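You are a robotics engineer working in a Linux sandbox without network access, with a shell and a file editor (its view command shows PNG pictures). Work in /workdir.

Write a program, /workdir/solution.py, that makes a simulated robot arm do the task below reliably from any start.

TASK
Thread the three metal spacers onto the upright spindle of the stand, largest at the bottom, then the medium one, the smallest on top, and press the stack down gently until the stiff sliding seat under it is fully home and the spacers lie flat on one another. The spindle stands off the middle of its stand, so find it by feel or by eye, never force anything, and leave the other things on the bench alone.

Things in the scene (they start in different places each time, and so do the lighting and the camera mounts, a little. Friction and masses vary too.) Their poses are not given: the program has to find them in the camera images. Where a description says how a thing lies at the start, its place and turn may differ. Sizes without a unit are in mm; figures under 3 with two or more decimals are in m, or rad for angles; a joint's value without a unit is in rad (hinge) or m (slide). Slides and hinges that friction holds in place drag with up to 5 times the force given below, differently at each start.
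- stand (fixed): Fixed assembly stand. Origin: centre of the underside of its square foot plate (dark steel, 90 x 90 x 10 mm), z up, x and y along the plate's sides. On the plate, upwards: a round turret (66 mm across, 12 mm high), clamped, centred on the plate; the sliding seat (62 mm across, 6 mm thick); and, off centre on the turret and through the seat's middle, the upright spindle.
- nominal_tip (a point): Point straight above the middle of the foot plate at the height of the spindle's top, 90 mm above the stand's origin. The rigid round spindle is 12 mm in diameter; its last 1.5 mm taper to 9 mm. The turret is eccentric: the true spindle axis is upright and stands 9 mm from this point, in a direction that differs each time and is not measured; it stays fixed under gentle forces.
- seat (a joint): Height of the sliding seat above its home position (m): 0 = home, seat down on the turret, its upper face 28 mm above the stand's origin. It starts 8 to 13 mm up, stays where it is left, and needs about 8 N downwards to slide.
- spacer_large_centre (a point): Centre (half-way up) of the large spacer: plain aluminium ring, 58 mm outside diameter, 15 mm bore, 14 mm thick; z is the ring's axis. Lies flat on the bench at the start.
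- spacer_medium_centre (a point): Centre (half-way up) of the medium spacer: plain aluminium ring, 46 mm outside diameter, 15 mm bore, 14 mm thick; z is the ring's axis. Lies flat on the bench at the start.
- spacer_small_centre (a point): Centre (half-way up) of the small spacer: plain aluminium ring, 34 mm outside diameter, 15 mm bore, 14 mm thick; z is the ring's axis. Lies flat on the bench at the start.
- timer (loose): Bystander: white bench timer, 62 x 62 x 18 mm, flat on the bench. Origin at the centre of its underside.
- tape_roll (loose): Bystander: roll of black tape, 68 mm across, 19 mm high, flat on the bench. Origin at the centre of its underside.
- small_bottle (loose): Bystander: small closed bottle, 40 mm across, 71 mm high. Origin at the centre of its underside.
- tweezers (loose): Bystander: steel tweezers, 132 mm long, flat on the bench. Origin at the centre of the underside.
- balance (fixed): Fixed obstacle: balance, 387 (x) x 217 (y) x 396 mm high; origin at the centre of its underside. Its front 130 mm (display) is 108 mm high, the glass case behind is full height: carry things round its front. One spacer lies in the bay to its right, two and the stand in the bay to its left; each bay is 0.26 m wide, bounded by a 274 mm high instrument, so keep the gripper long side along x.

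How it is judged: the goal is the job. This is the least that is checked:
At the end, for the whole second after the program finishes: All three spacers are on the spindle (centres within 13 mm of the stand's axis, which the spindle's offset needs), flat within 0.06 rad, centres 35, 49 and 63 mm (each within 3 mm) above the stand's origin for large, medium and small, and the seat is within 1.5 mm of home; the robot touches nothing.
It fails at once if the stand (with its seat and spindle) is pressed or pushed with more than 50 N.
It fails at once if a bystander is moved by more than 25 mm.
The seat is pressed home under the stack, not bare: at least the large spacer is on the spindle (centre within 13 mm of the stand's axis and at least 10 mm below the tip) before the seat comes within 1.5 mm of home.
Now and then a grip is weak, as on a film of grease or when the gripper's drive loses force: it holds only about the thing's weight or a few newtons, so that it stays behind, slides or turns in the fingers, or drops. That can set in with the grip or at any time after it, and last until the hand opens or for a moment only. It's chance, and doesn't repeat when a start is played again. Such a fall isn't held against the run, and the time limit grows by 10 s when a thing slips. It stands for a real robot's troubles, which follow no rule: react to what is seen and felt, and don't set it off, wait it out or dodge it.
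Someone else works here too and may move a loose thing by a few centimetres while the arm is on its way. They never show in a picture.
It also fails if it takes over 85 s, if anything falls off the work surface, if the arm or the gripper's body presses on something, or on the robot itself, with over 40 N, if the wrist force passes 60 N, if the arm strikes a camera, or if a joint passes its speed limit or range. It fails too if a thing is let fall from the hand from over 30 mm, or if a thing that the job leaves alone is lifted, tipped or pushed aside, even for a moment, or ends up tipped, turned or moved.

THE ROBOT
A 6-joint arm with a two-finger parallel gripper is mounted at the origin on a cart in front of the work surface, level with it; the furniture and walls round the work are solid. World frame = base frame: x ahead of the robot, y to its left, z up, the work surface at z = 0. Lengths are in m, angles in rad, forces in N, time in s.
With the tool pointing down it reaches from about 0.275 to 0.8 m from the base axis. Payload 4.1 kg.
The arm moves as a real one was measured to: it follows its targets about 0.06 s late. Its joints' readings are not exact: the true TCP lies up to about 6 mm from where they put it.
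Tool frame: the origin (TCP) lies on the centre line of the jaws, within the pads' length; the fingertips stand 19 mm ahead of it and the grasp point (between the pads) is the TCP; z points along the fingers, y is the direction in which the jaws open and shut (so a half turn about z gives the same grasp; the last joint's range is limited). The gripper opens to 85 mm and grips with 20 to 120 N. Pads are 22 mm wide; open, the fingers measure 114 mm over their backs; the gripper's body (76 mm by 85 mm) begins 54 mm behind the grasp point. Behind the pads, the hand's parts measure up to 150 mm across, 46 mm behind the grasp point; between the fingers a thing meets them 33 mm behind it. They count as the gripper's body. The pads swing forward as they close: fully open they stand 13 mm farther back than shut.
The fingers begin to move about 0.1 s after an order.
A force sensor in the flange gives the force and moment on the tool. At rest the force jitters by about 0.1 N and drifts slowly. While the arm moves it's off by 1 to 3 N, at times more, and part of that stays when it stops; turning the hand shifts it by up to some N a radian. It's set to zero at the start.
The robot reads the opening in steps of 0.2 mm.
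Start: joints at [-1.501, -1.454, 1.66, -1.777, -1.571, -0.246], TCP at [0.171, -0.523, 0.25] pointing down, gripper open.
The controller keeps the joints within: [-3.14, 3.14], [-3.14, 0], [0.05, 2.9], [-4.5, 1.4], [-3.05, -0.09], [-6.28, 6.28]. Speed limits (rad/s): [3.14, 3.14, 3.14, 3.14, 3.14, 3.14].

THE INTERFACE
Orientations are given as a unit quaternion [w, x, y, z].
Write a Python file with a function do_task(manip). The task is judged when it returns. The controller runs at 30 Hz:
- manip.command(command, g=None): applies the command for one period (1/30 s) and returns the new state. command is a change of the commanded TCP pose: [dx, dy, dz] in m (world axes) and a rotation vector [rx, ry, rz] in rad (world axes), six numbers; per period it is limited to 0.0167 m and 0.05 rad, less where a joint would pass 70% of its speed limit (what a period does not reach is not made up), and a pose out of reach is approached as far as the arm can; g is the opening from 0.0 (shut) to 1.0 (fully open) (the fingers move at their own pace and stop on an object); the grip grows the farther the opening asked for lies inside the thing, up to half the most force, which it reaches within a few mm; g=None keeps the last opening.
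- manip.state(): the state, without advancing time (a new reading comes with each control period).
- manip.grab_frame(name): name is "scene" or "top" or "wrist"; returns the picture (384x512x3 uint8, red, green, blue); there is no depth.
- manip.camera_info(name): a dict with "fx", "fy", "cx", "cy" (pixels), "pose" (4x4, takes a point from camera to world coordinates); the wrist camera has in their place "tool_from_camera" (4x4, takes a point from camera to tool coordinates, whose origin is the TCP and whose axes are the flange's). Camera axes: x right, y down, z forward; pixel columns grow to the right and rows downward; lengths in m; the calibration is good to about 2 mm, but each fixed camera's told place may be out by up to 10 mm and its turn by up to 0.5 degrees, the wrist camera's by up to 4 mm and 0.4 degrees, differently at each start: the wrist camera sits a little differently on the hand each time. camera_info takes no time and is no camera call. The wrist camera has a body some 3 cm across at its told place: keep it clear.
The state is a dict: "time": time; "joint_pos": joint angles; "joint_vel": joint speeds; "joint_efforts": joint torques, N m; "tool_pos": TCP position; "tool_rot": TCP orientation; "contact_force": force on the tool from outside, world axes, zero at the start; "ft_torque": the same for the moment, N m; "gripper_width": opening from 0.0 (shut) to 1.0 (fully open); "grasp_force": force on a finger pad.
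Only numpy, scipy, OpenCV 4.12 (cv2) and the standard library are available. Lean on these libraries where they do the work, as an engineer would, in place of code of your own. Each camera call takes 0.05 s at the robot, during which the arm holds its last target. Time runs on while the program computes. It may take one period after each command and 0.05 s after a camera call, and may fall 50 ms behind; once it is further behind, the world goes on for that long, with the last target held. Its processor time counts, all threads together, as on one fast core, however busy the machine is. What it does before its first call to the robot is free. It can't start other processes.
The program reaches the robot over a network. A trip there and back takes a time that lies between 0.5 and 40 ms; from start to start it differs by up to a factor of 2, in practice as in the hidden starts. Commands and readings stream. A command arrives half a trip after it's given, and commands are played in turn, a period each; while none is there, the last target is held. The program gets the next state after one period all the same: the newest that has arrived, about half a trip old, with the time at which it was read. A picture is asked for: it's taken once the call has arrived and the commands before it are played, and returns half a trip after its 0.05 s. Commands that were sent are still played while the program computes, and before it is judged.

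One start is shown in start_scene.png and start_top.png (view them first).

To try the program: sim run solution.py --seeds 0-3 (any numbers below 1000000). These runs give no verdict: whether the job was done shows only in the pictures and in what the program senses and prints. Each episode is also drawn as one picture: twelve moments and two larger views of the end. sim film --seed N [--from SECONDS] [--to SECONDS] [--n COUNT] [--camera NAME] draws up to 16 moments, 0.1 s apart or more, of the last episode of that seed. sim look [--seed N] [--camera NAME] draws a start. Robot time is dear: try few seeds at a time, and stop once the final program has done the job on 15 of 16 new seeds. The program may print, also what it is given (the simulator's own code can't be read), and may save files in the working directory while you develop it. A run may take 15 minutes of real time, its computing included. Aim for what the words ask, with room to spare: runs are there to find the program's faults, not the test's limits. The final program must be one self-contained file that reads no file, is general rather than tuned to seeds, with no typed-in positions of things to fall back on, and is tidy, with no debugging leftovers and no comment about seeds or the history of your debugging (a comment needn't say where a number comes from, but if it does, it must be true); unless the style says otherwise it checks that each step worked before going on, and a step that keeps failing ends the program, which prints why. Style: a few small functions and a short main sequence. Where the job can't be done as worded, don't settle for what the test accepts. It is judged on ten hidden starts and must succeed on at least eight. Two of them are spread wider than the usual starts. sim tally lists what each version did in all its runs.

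View /workdir/start_scene.png

View /workdir/start_top.png

```bash
cd /workdir; ls -la; sim --help; sim run --help; sim look --help; sim film --help; nproc; python3 -V
```

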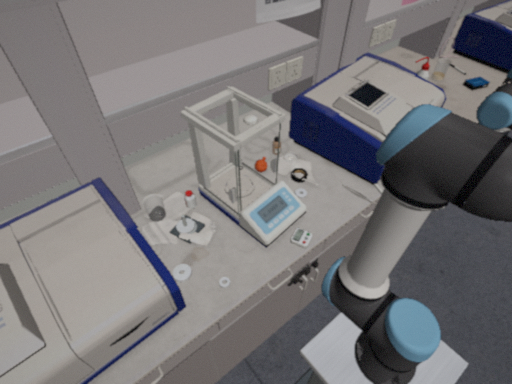

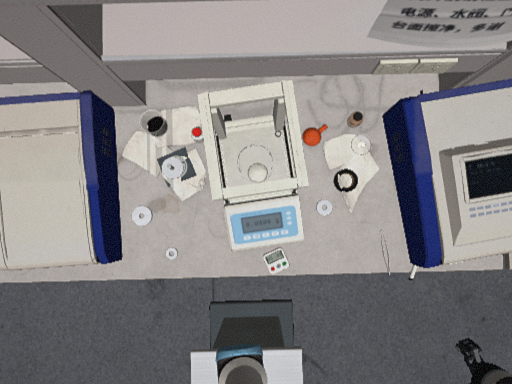

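```text
total 648
drwxr-xr-x  3 agent agent   4096 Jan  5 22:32 .
drwxr-xr-x 23 root  root    4096 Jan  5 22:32 ..
drwxr-xr-x  2 agent agent   4096 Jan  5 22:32 pics
-rw-r--r--  1 agent agent 309899 Jan  1  1970 start_scene.png
-rw-r--r--  1 agent agent 338590 Jan  1  1970 start_top.png
usage: sim [-h] {run,look,film,tally} ...

positional arguments:
  {run,look,film,tally}

options:
  -h, --help            show this help message and exit
usage: sim run [-h] [--seeds SEEDS] [--film] program

positional arguments:
  program

options:
  -h, --help     show this help message and exit
  --seeds SEEDS
  --film
usage: sim look [-h] [--seed SEED] [--camera CAMERA]

options:
  -h, --help       show this help message and exit
  --seed SEED
  --camera CAMERA
usage: sim film [-h] [--seed SEED] [--from START] [--to STOP] [--n N]
                [--camera CAMERA]

options:
  -h, --help       show this help message and exit
  --seed SEED
  --from START
  --to STOP
  --n N
  --camera CAMERA
4
Python 3.13.15
```

```bash
cd /workdir; for s in 1 2 3 4 5 6; do sim look --seed $s --camera top; done; sim look --seed 1 --camera wrist; ls pics; sim tally; python3 -c "import cv2,scipy,numpy;print(cv2.__version__,scipy.__version__,numpy.__version__)"; python3 -c "import matplotlib"
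```

```text
picture: /workdir/pics/look_1.png
picture: /workdir/pics/look_2.png
picture: /workdir/pics/look_3.png
picture: /workdir/pics/look_4.png
picture: /workdir/pics/look_5.png
picture: /workdir/pics/look_6.png
picture: /workdir/pics/look_7.png
look_1.png
look_2.png
look_3.png
look_4.png
look_5.png
look_6.png
look_7.png
no runs yet
4.12.0 1.16.1 2.3.5
Traceback (most recent call last):
  File "<string>", line 1, in <module>
    import matplotlib
ModuleNotFoundError: No module named 'matplotlib'
```

```bash
cd /workdir; python3 -c "
import cv2,numpy as np
ims=[cv2.imread(f'pics/look_{i}.png') for i in range(1,7)]
print(ims[0].shape)
ims=[cv2.resize(i[60:310,80:440],None,fx=2.5,fy=2.5,interpolation=cv2.INTER_CUBIC) for i in ims]
cv2.imwrite('m.png',np.vstack([np.hstack(ims[i:i+2]) for i in (0,2,4)]))"
```

View /workdir/m.png

View /workdir/pics/look_7.png

```text
(384, 512, 3)
```

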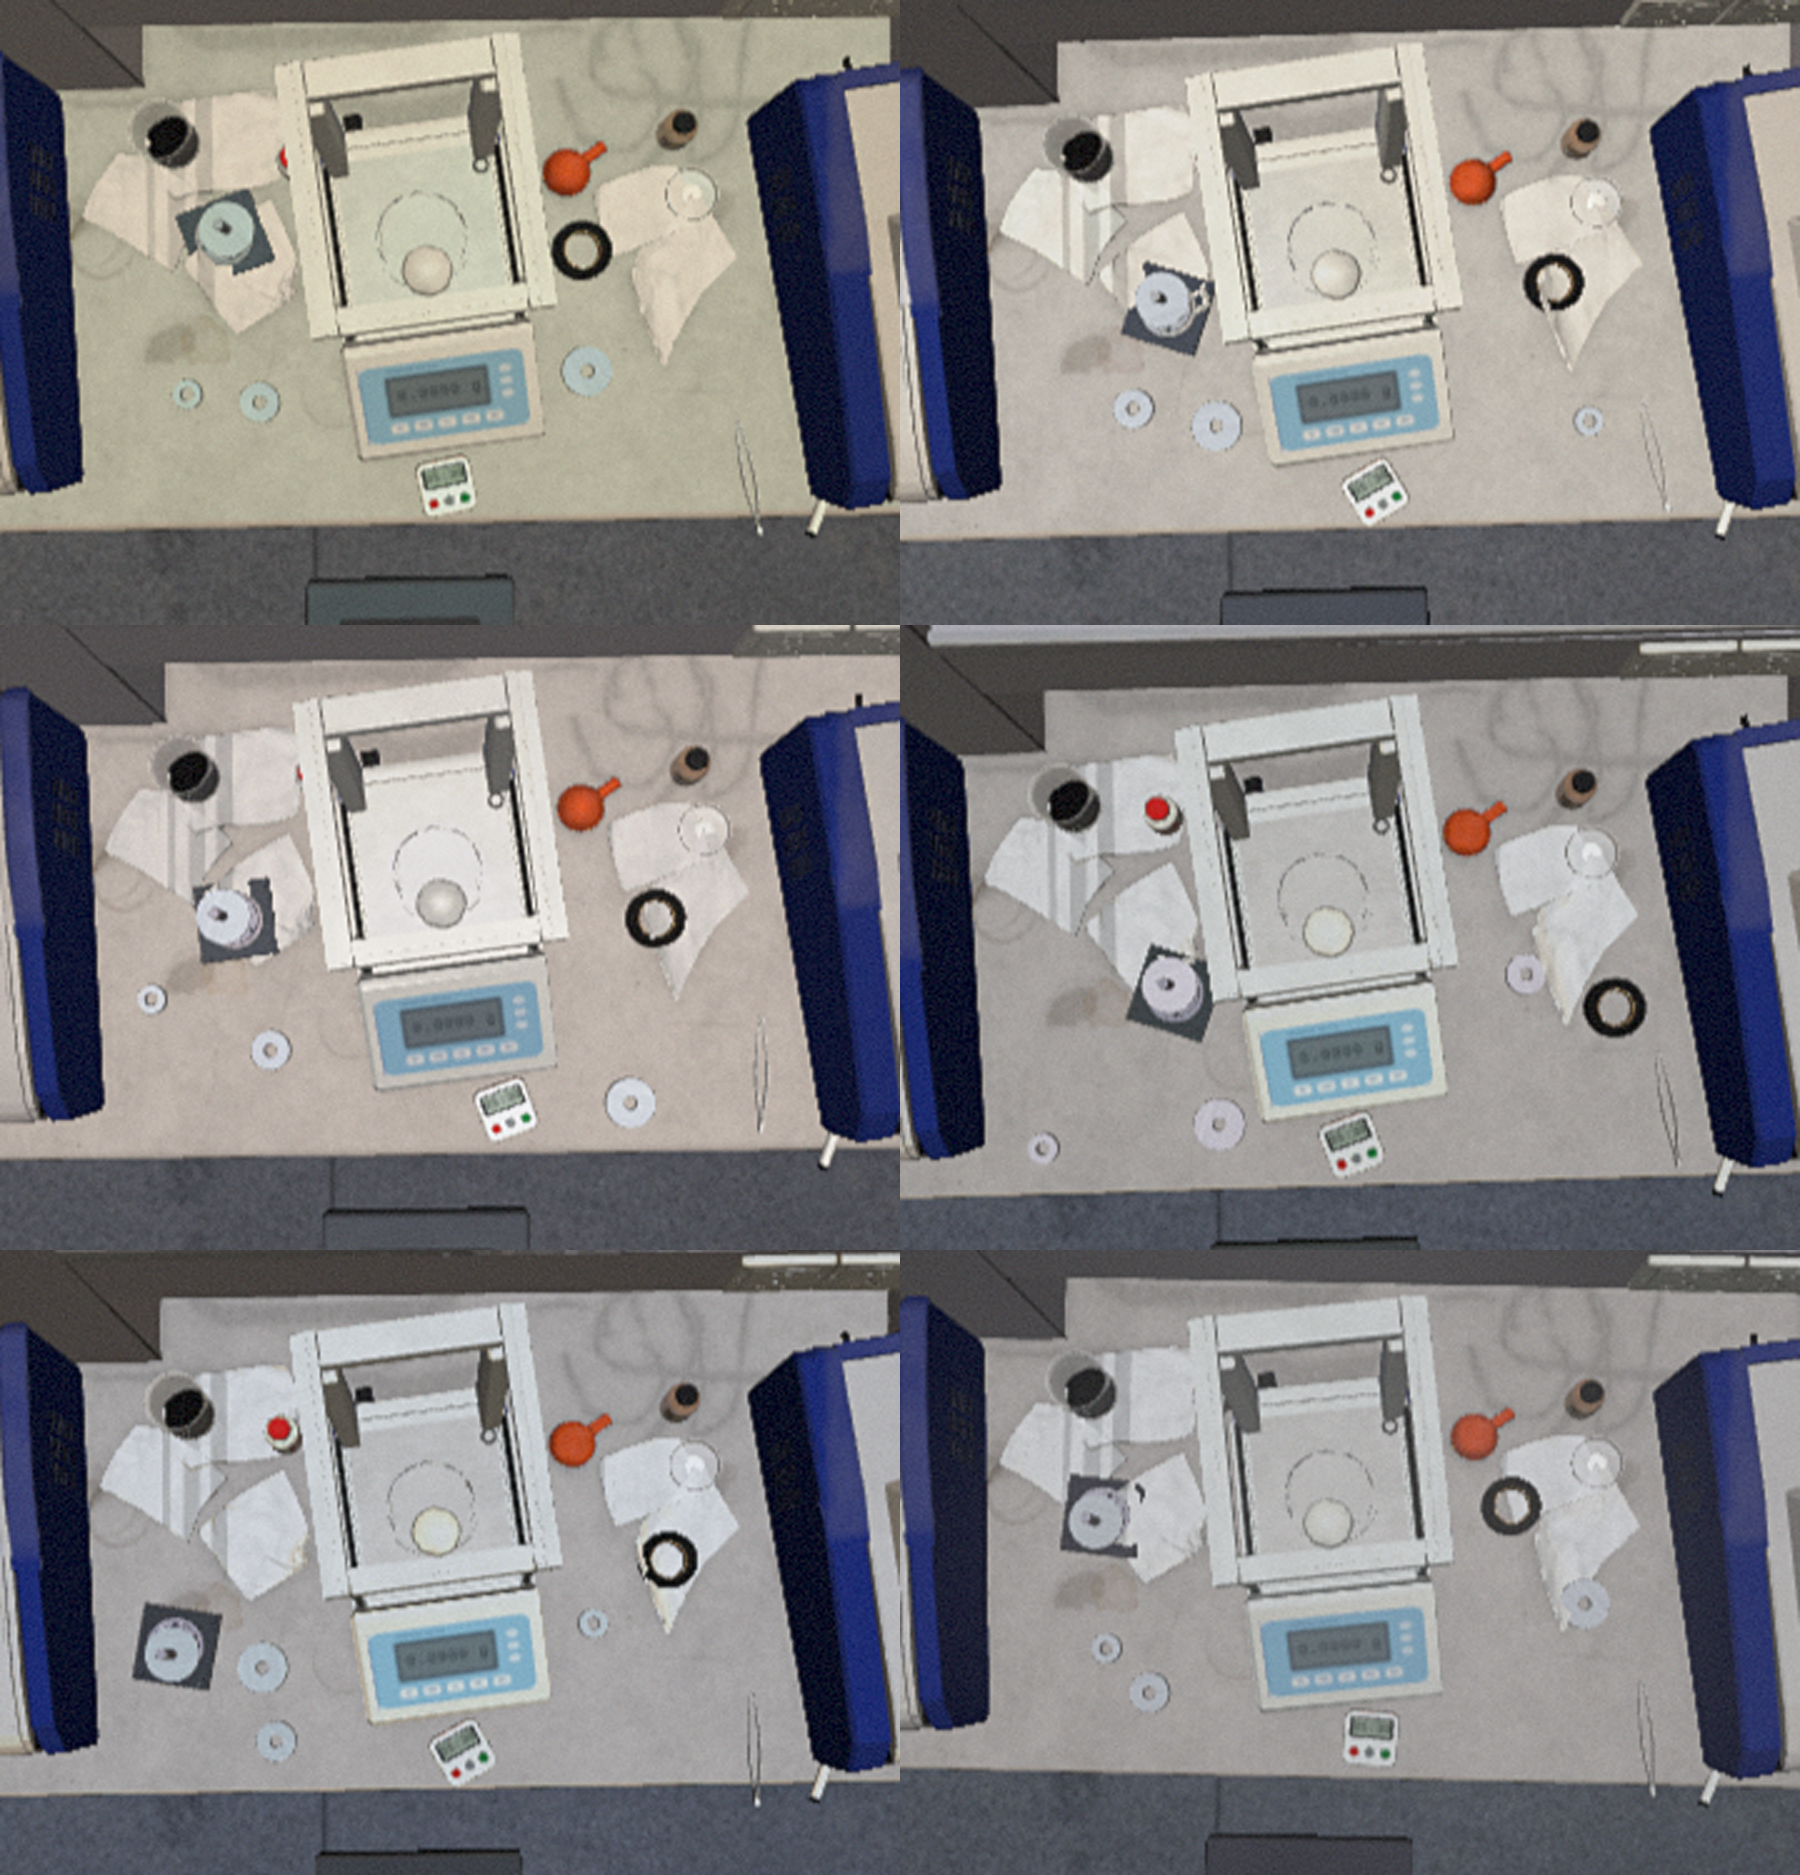

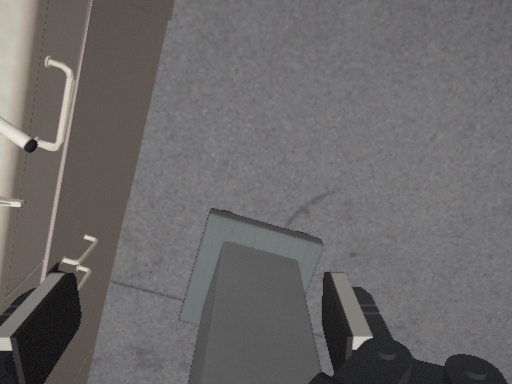

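```bash
cd /workdir; mkdir -p d; cat > p0.py <<'E'
import numpy as np
np.set_printoptions(precision=4,suppress=True)
def do_task(m):
    print(m.state())
    for n in ("scene","top","wrist"): print(n,m.camera_info(n))
    import os; print(os.getcwd())
    np.save('d/test.npy',np.zeros(3))
E
time sim run p0.py --seeds 1; ls d
```

```text
seed 1: ran (1.3 s)
  peaks (forces smoothed over 0.04 s; joint_speed as a share of its limit): {'wrist_N': 0.02, 'joint_speed': 0.0}
  printed:
    {'time': 0.0, 'joint_pos': array([-1.5011, -1.4535,  1.66  , -1.7773, -1.5708, -0.2461]), 'joint_vel': array([-0.0004,  0.0007, -0.0028, -0.0001,  0.0034,  0.0028]), 'joint_efforts': array([  0.0049, -27.9612, -22.6695,  -2.5238,   0.005 ,   0.0044]), 'tool_pos': array([ 0.1708, -0.5228,  0.2503]), 'tool_rot': array([-0.    ,  0.8095, -0.5871,  0.    ]), 'contact_force': array([0., 0., 0.]), 'ft_torque': array([0.0148, 0.0099, 0.0056]), 'grasp_force': 0.0, 'gripper_width': 1.0001405152224825}
    scene {'fx': 316.99137175543393, 'fy': 316.99137175543393, 'cx': 254.78906836943352, 'cy': 193.58597452692638, 'pose': array([[-0.6342, -0.5557,  0.5375,  0.0333],
           [-0.7731,  0.4616, -0.435 ,  0.4362],
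           [-0.0064, -0.6914, -0.7224,  0.8694],
           [ 0.    ,  0.    ,  0.    ,  1.    ]])}
    top {'fx': 485.7885396407317, 'fy': 485.7885396407317, 'cx': 259.52449999783556, 'cy': 188.88343081451873, 'pose': array([[-0.0192, -0.9994,  0.0303,  0.5385],
           [-0.9998,  0.0191, -0.0039, -0.0519],
           [ 0.0033, -0.0303, -0.9995,  1.3882],
           [ 0.    ,  0.    ,  0.    ,  1.    ]])}
    wrist {'fx': 419.0620880002146, 'fy': 419.0620880002146, 'cx': 253.2343284750716, 'cy': 189.32460912812994, 'tool_from_camera': array([[-0.0006, -0.9518, -0.3068,  0.0791],
           [ 1.    , -0.0007,  0.0005,  0.0173],
           [-0.0007, -0.3068,  0.9518, -0.1245],
           [ 0.    ,  0.    ,  0.    ,  1.    ]])}
    /workdir
1 run
test.npy

real	0m1.945s
user	0m0.019s
sys	0m0.015s
```

```bash
cd /workdir; mkdir -p looks; time (for s in $(seq 0 59); do f=$(sim look --seed $s --camera top | awk '{print $2}'); mv $f looks/top_$s.png; done); ls looks | wc -l
cat > p1.py <<'E'
import numpy as np, pickle
from scipy.spatial.transform import Rotation as Rot
np.set_printoptions(precision=4,suppress=True)
def R(s): return Rot.from_quat(s['tool_rot'],scalar_first=True)
def down(yaw): return Rot.from_euler('z',yaw)*Rot.from_euler('x',np.pi)
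def do_task(m):
    s=m.state(); C={'p':s['tool_pos'].copy(),'r':R(s)}; log=[]; shots=[]
    def go(p,r,T,g=None):
        p0,r0=C['p'],C['r']; rv=(r*r0.inv()).as_rotvec(); n=int(T*30); u0=0
        for i in range(1,n+1):
            t=i/n; u=t*t*(3-2*t)
            s=m.command(np.r_[(np.array(p)-p0)*(u-u0),rv*(u-u0)],g); u0=u; log.append((p0+(np.array(p)-p0)*u,s))
        C['p']=np.array(p,float);C['r']=r
        for i in range(10): log.append((C['p'],m.command(np.zeros(6))))
    def shot(n='wrist'): shots.append((n,m.grab_frame(n),m.state())); print(n,C['p'],m.state()['tool_pos'],m.state()['contact_force'],m.state()['gripper_width'])
    shot('top');shot('scene');shot()
    go([.42,-.27,.25],down(-np.pi/2),1.5);shot()
    go([.48,-.27,.12],down(-np.pi/2),1);shot()
    go([.42,-.27,.25],down(-np.pi/2),1,0.0);shot()
    go([.40,-.05,.25],down(0),1.8,0.5);shot()
    go([.43,.19,.25],down(np.pi/2),1.8,1.0);shot();shot('top');shot('scene')
    go([.45,.18,.12],down(np.pi/2),1);shot()
    go([.45,.19,.25],down(np.pi/2),1)
    go([.63,.19,.25],down(np.pi/2),1);shot();shot('top');shot('scene')
    pickle.dump(dict(shots=shots,log=log,info={n:m.camera_info(n) for n in('top','scene','wrist')}),open('d/e1.pkl','wb'))
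E
sim run p1.py --seeds 1
python3 -c "
import pickle,cv2,numpy as np
D=pickle.load(open('d/e1.pkl','rb'));ims=[s[1][...,::-1] for s in D['shots'][2:]]
cv2.imwrite('m.png',np.vstack([np.hstack(ims[i:i+3]) for i in (0,3,6,9)]))"
```

View /workdir/m.png

```text
60
seed 1: ran (14.92 s)
  peaks (forces smoothed over 0.04 s; joint_speed as a share of its limit): {'wrist_N': 1.16, 'joint_speed': 0.32}
  printed:
    top [ 0.1708 -0.5228  0.2503] [ 0.1708 -0.5228  0.2503] [0.1633 0.0067 0.0866] 1.0001405152224825
    scene [ 0.1708 -0.5228  0.2503] [ 0.1708 -0.5228  0.2503] [ 0.2057 -0.0268 -0.0829] 1.0001405152224825
    wrist [ 0.1708 -0.5228  0.2503] [ 0.1708 -0.5228  0.2503] [ 0.0362 -0.0912 -0.18  ] 1.0001405152224825
    wrist [ 0.42 -0.27  0.25] [ 0.42 -0.27  0.25] [-1.6233 -0.6157  0.0413] 1.0001405152224825
    wrist [ 0.48 -0.27  0.12] [ 0.48 -0.27  0.12] [-1.2498 -0.5665  0.1754] 1.0001405152224825
    wrist [ 0.42 -0.27  0.25] [ 0.42 -0.27  0.25] [-1.1128 -0.5123 -0.1889] 0.0
    wrist [ 0.4  -0.05  0.25] [ 0.4  -0.05  0.25] [1.5483 5.0711 0.025 ] 0.5000702576112412
    wrist [0.43 0.19 0.25] [0.43 0.19 0.25] [-4.1375  7.5774  0.1555] 1.0001405152224825
    top [0.43 0.19 0.25] [0.43 0.19 0.25] [-4.2087  7.6264 -0.0563] 1.0001405152224825
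    scene [0.43 0.19 0.25] [0.43 0.19 0.25] [-4.1647  7.1563  0.1098] 1.0001405152224825
    wrist [0.45 0.18 0.12] [0.45 0.18 0.12] [-3.7896  7.881   0.1139] 1.0001405152224825
    wrist [0.63 0.19 0.25] [0.63 0.19 0.25] [-4.2588  7.7055  0.1785] 1.0001405152224825
    top [0.63 0.19 0.25] [0.63 0.19 0.25] [-4.1778  7.8346  0.166 ] 1.0001405152224825
    scene [0.63 0.19 0.25] [0.63 0.19 0.25] [-4.1697  7.7708 -0.0049] 1.0001405152224825
seed 1 drawn, picture: /workdir/pics/film_2_1.png
1 run

real	1m54.941s
user	0m1.776s
sys	0m0.462s
```

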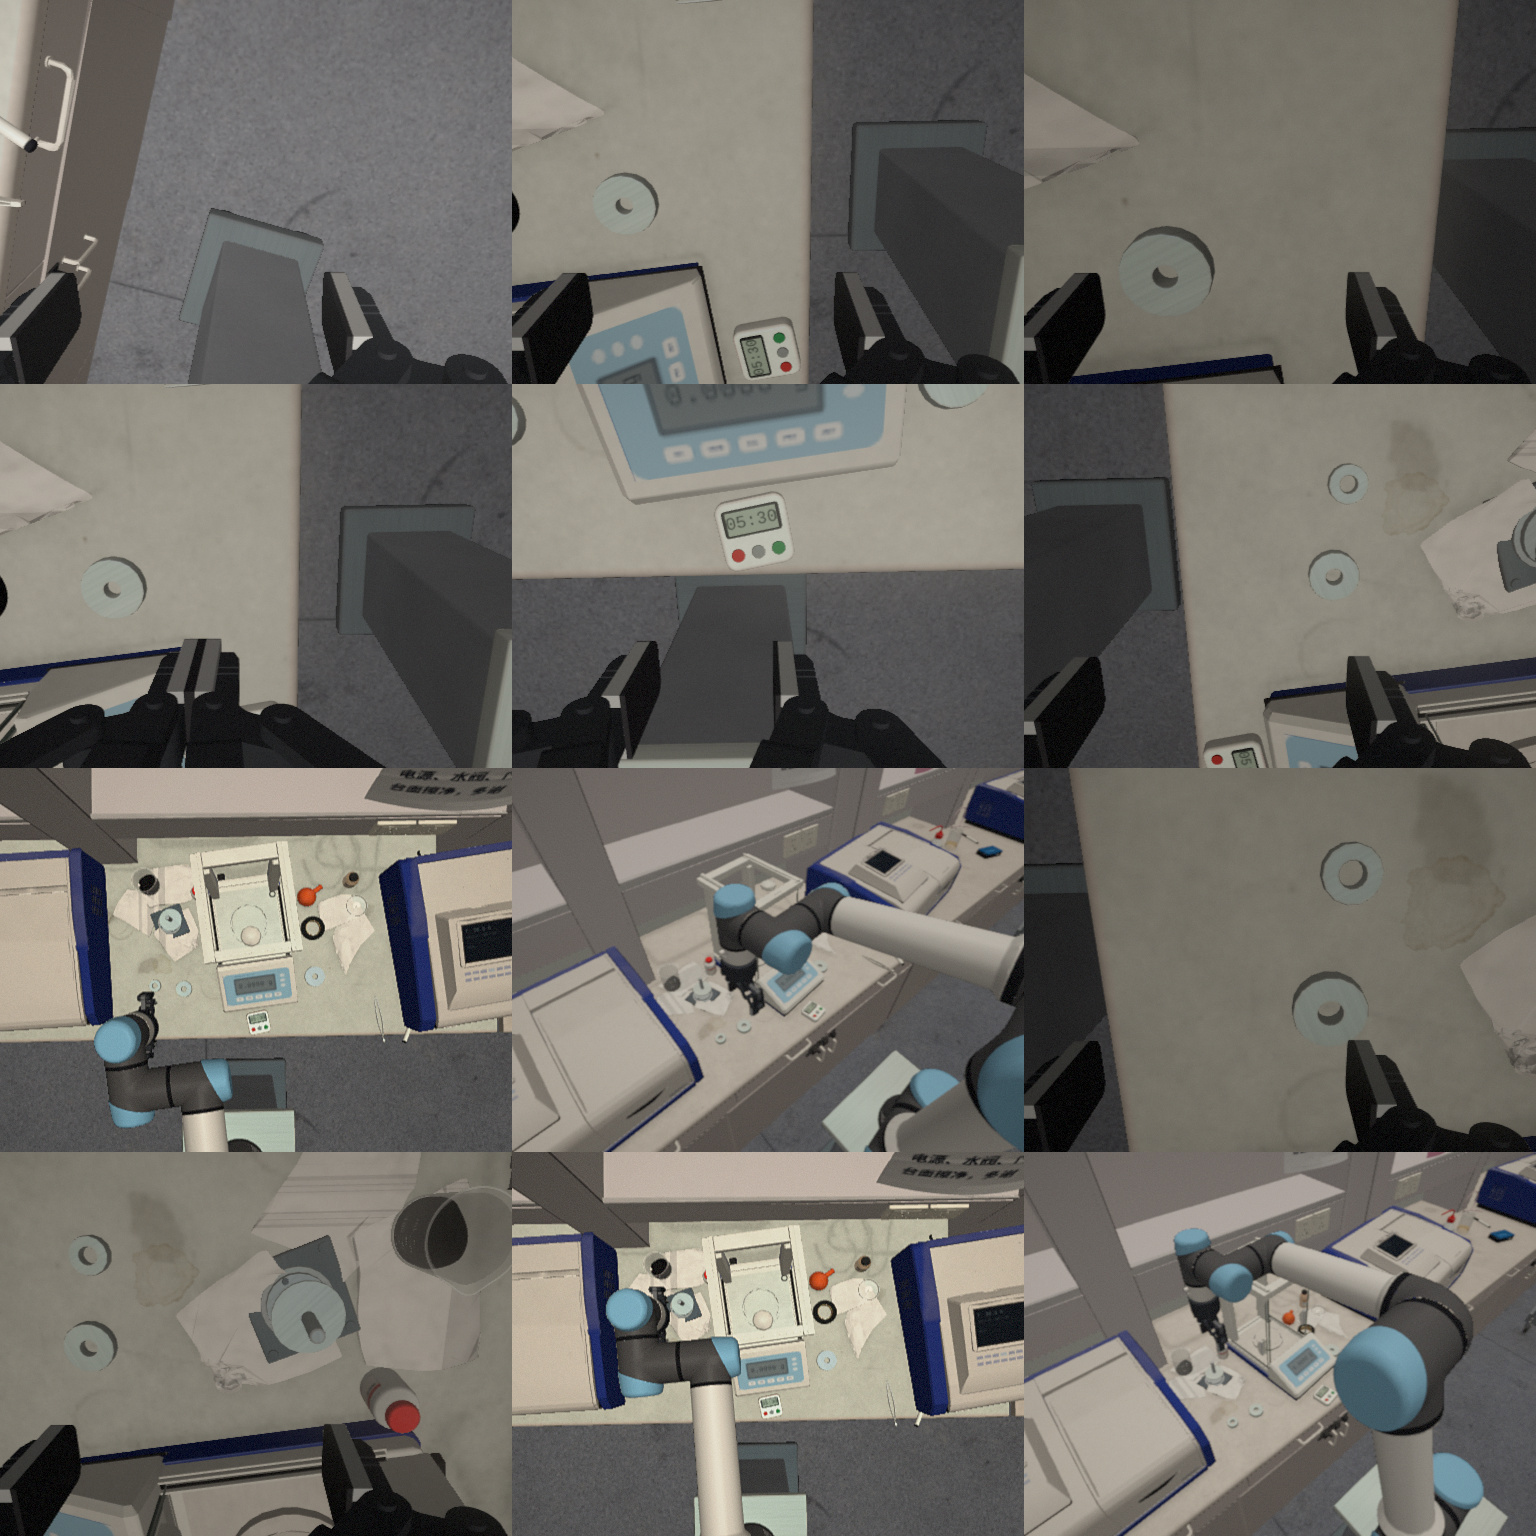

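```bash
cd /workdir; cat > g.py <<'E'
import pickle,cv2,numpy as np
D=pickle.load(open('d/e1.pkl','rb'))
def rect(im,info,z,x0=.3,x1=1.0,y0=-.55,y1=.45,res=.001):
    X,Y=np.meshgrid(np.arange(x1,x0,-res),np.arange(y1,y0,-res),indexing='ij')
    P=np.stack([X,Y,X*0+z],-1);T=info['pose'];c=(P-T[:3,3])@T[:3,:3]
    o=cv2.remap(im,(c[...,0]/c[...,2]*info['fx']+info['cx']).astype('f'),(c[...,1]/c[...,2]*info['fy']+info['cy']).astype('f'),cv2.INTER_CUBIC).copy()
    for x in np.arange(.3,1,.1): v=int(round((x1-x)/res));cv2.line(o,(0,v),(2000,v),(0,255,0));cv2.putText(o,'%.1f'%x,(0,v),0,.5,(0,0,255))
    for y in np.arange(-.5,.45,.1): v=int(round((y1-y)/res));cv2.line(o,(v,0),(v,2000),(0,255,0));cv2.putText(o,'%.1f'%y,(v,15),0,.5,(0,0,255))
    return o
im=D['shots'][0][1][...,::-1].copy();I=D['info']['top']
# register all looks to seed 1 on bench plane
g0=cv2.cvtColor(im,6).astype('f');acc=[];Hs={}
sift=cv2.SIFT_create(contrastThreshold=.01);mask=np.zeros(g0.shape,'u1');mask[80:275,115:385]=1;mask[:,190:305]=0
k0,d0=sift.detectAndCompute(im,None)
for s in range(60):
    i=cv2.imread(f'looks/top_{s}.png');k,d=sift.detectAndCompute(i,None)
    ms=[a for a,b in cv2.BFMatcher().knnMatch(d,d0,2) if a.distance<.7*b.distance]
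    H,_=cv2.findHomography(np.array([k[a.queryIdx].pt for a in ms]),np.array([k0[a.trainIdx].pt for a in ms]),cv2.RANSAC,3)
    acc.append(cv2.warpPerspective(i,H,(512,384)))
acc=np.array(acc)
a=acc.astype('f');b=(a[...,0]-a[...,2]);b-=np.median(b[:,200:270,120:200],axis=(1,2))[:,None,None]
bb=np.clip(np.array([cv2.GaussianBlur(x,(0,0),1) for x in b]).max(0)*7,0,255).astype('u1')
cv2.imwrite('m.png',np.vstack([np.hstack([rect(im,I,0),rect(im,I,.396)]),np.hstack([rect(acc.min(0),I,0.01),rect(cv2.cvtColor(bb,8),I,0.014)])]))
E
python3 g.py
```

View /workdir/m.png

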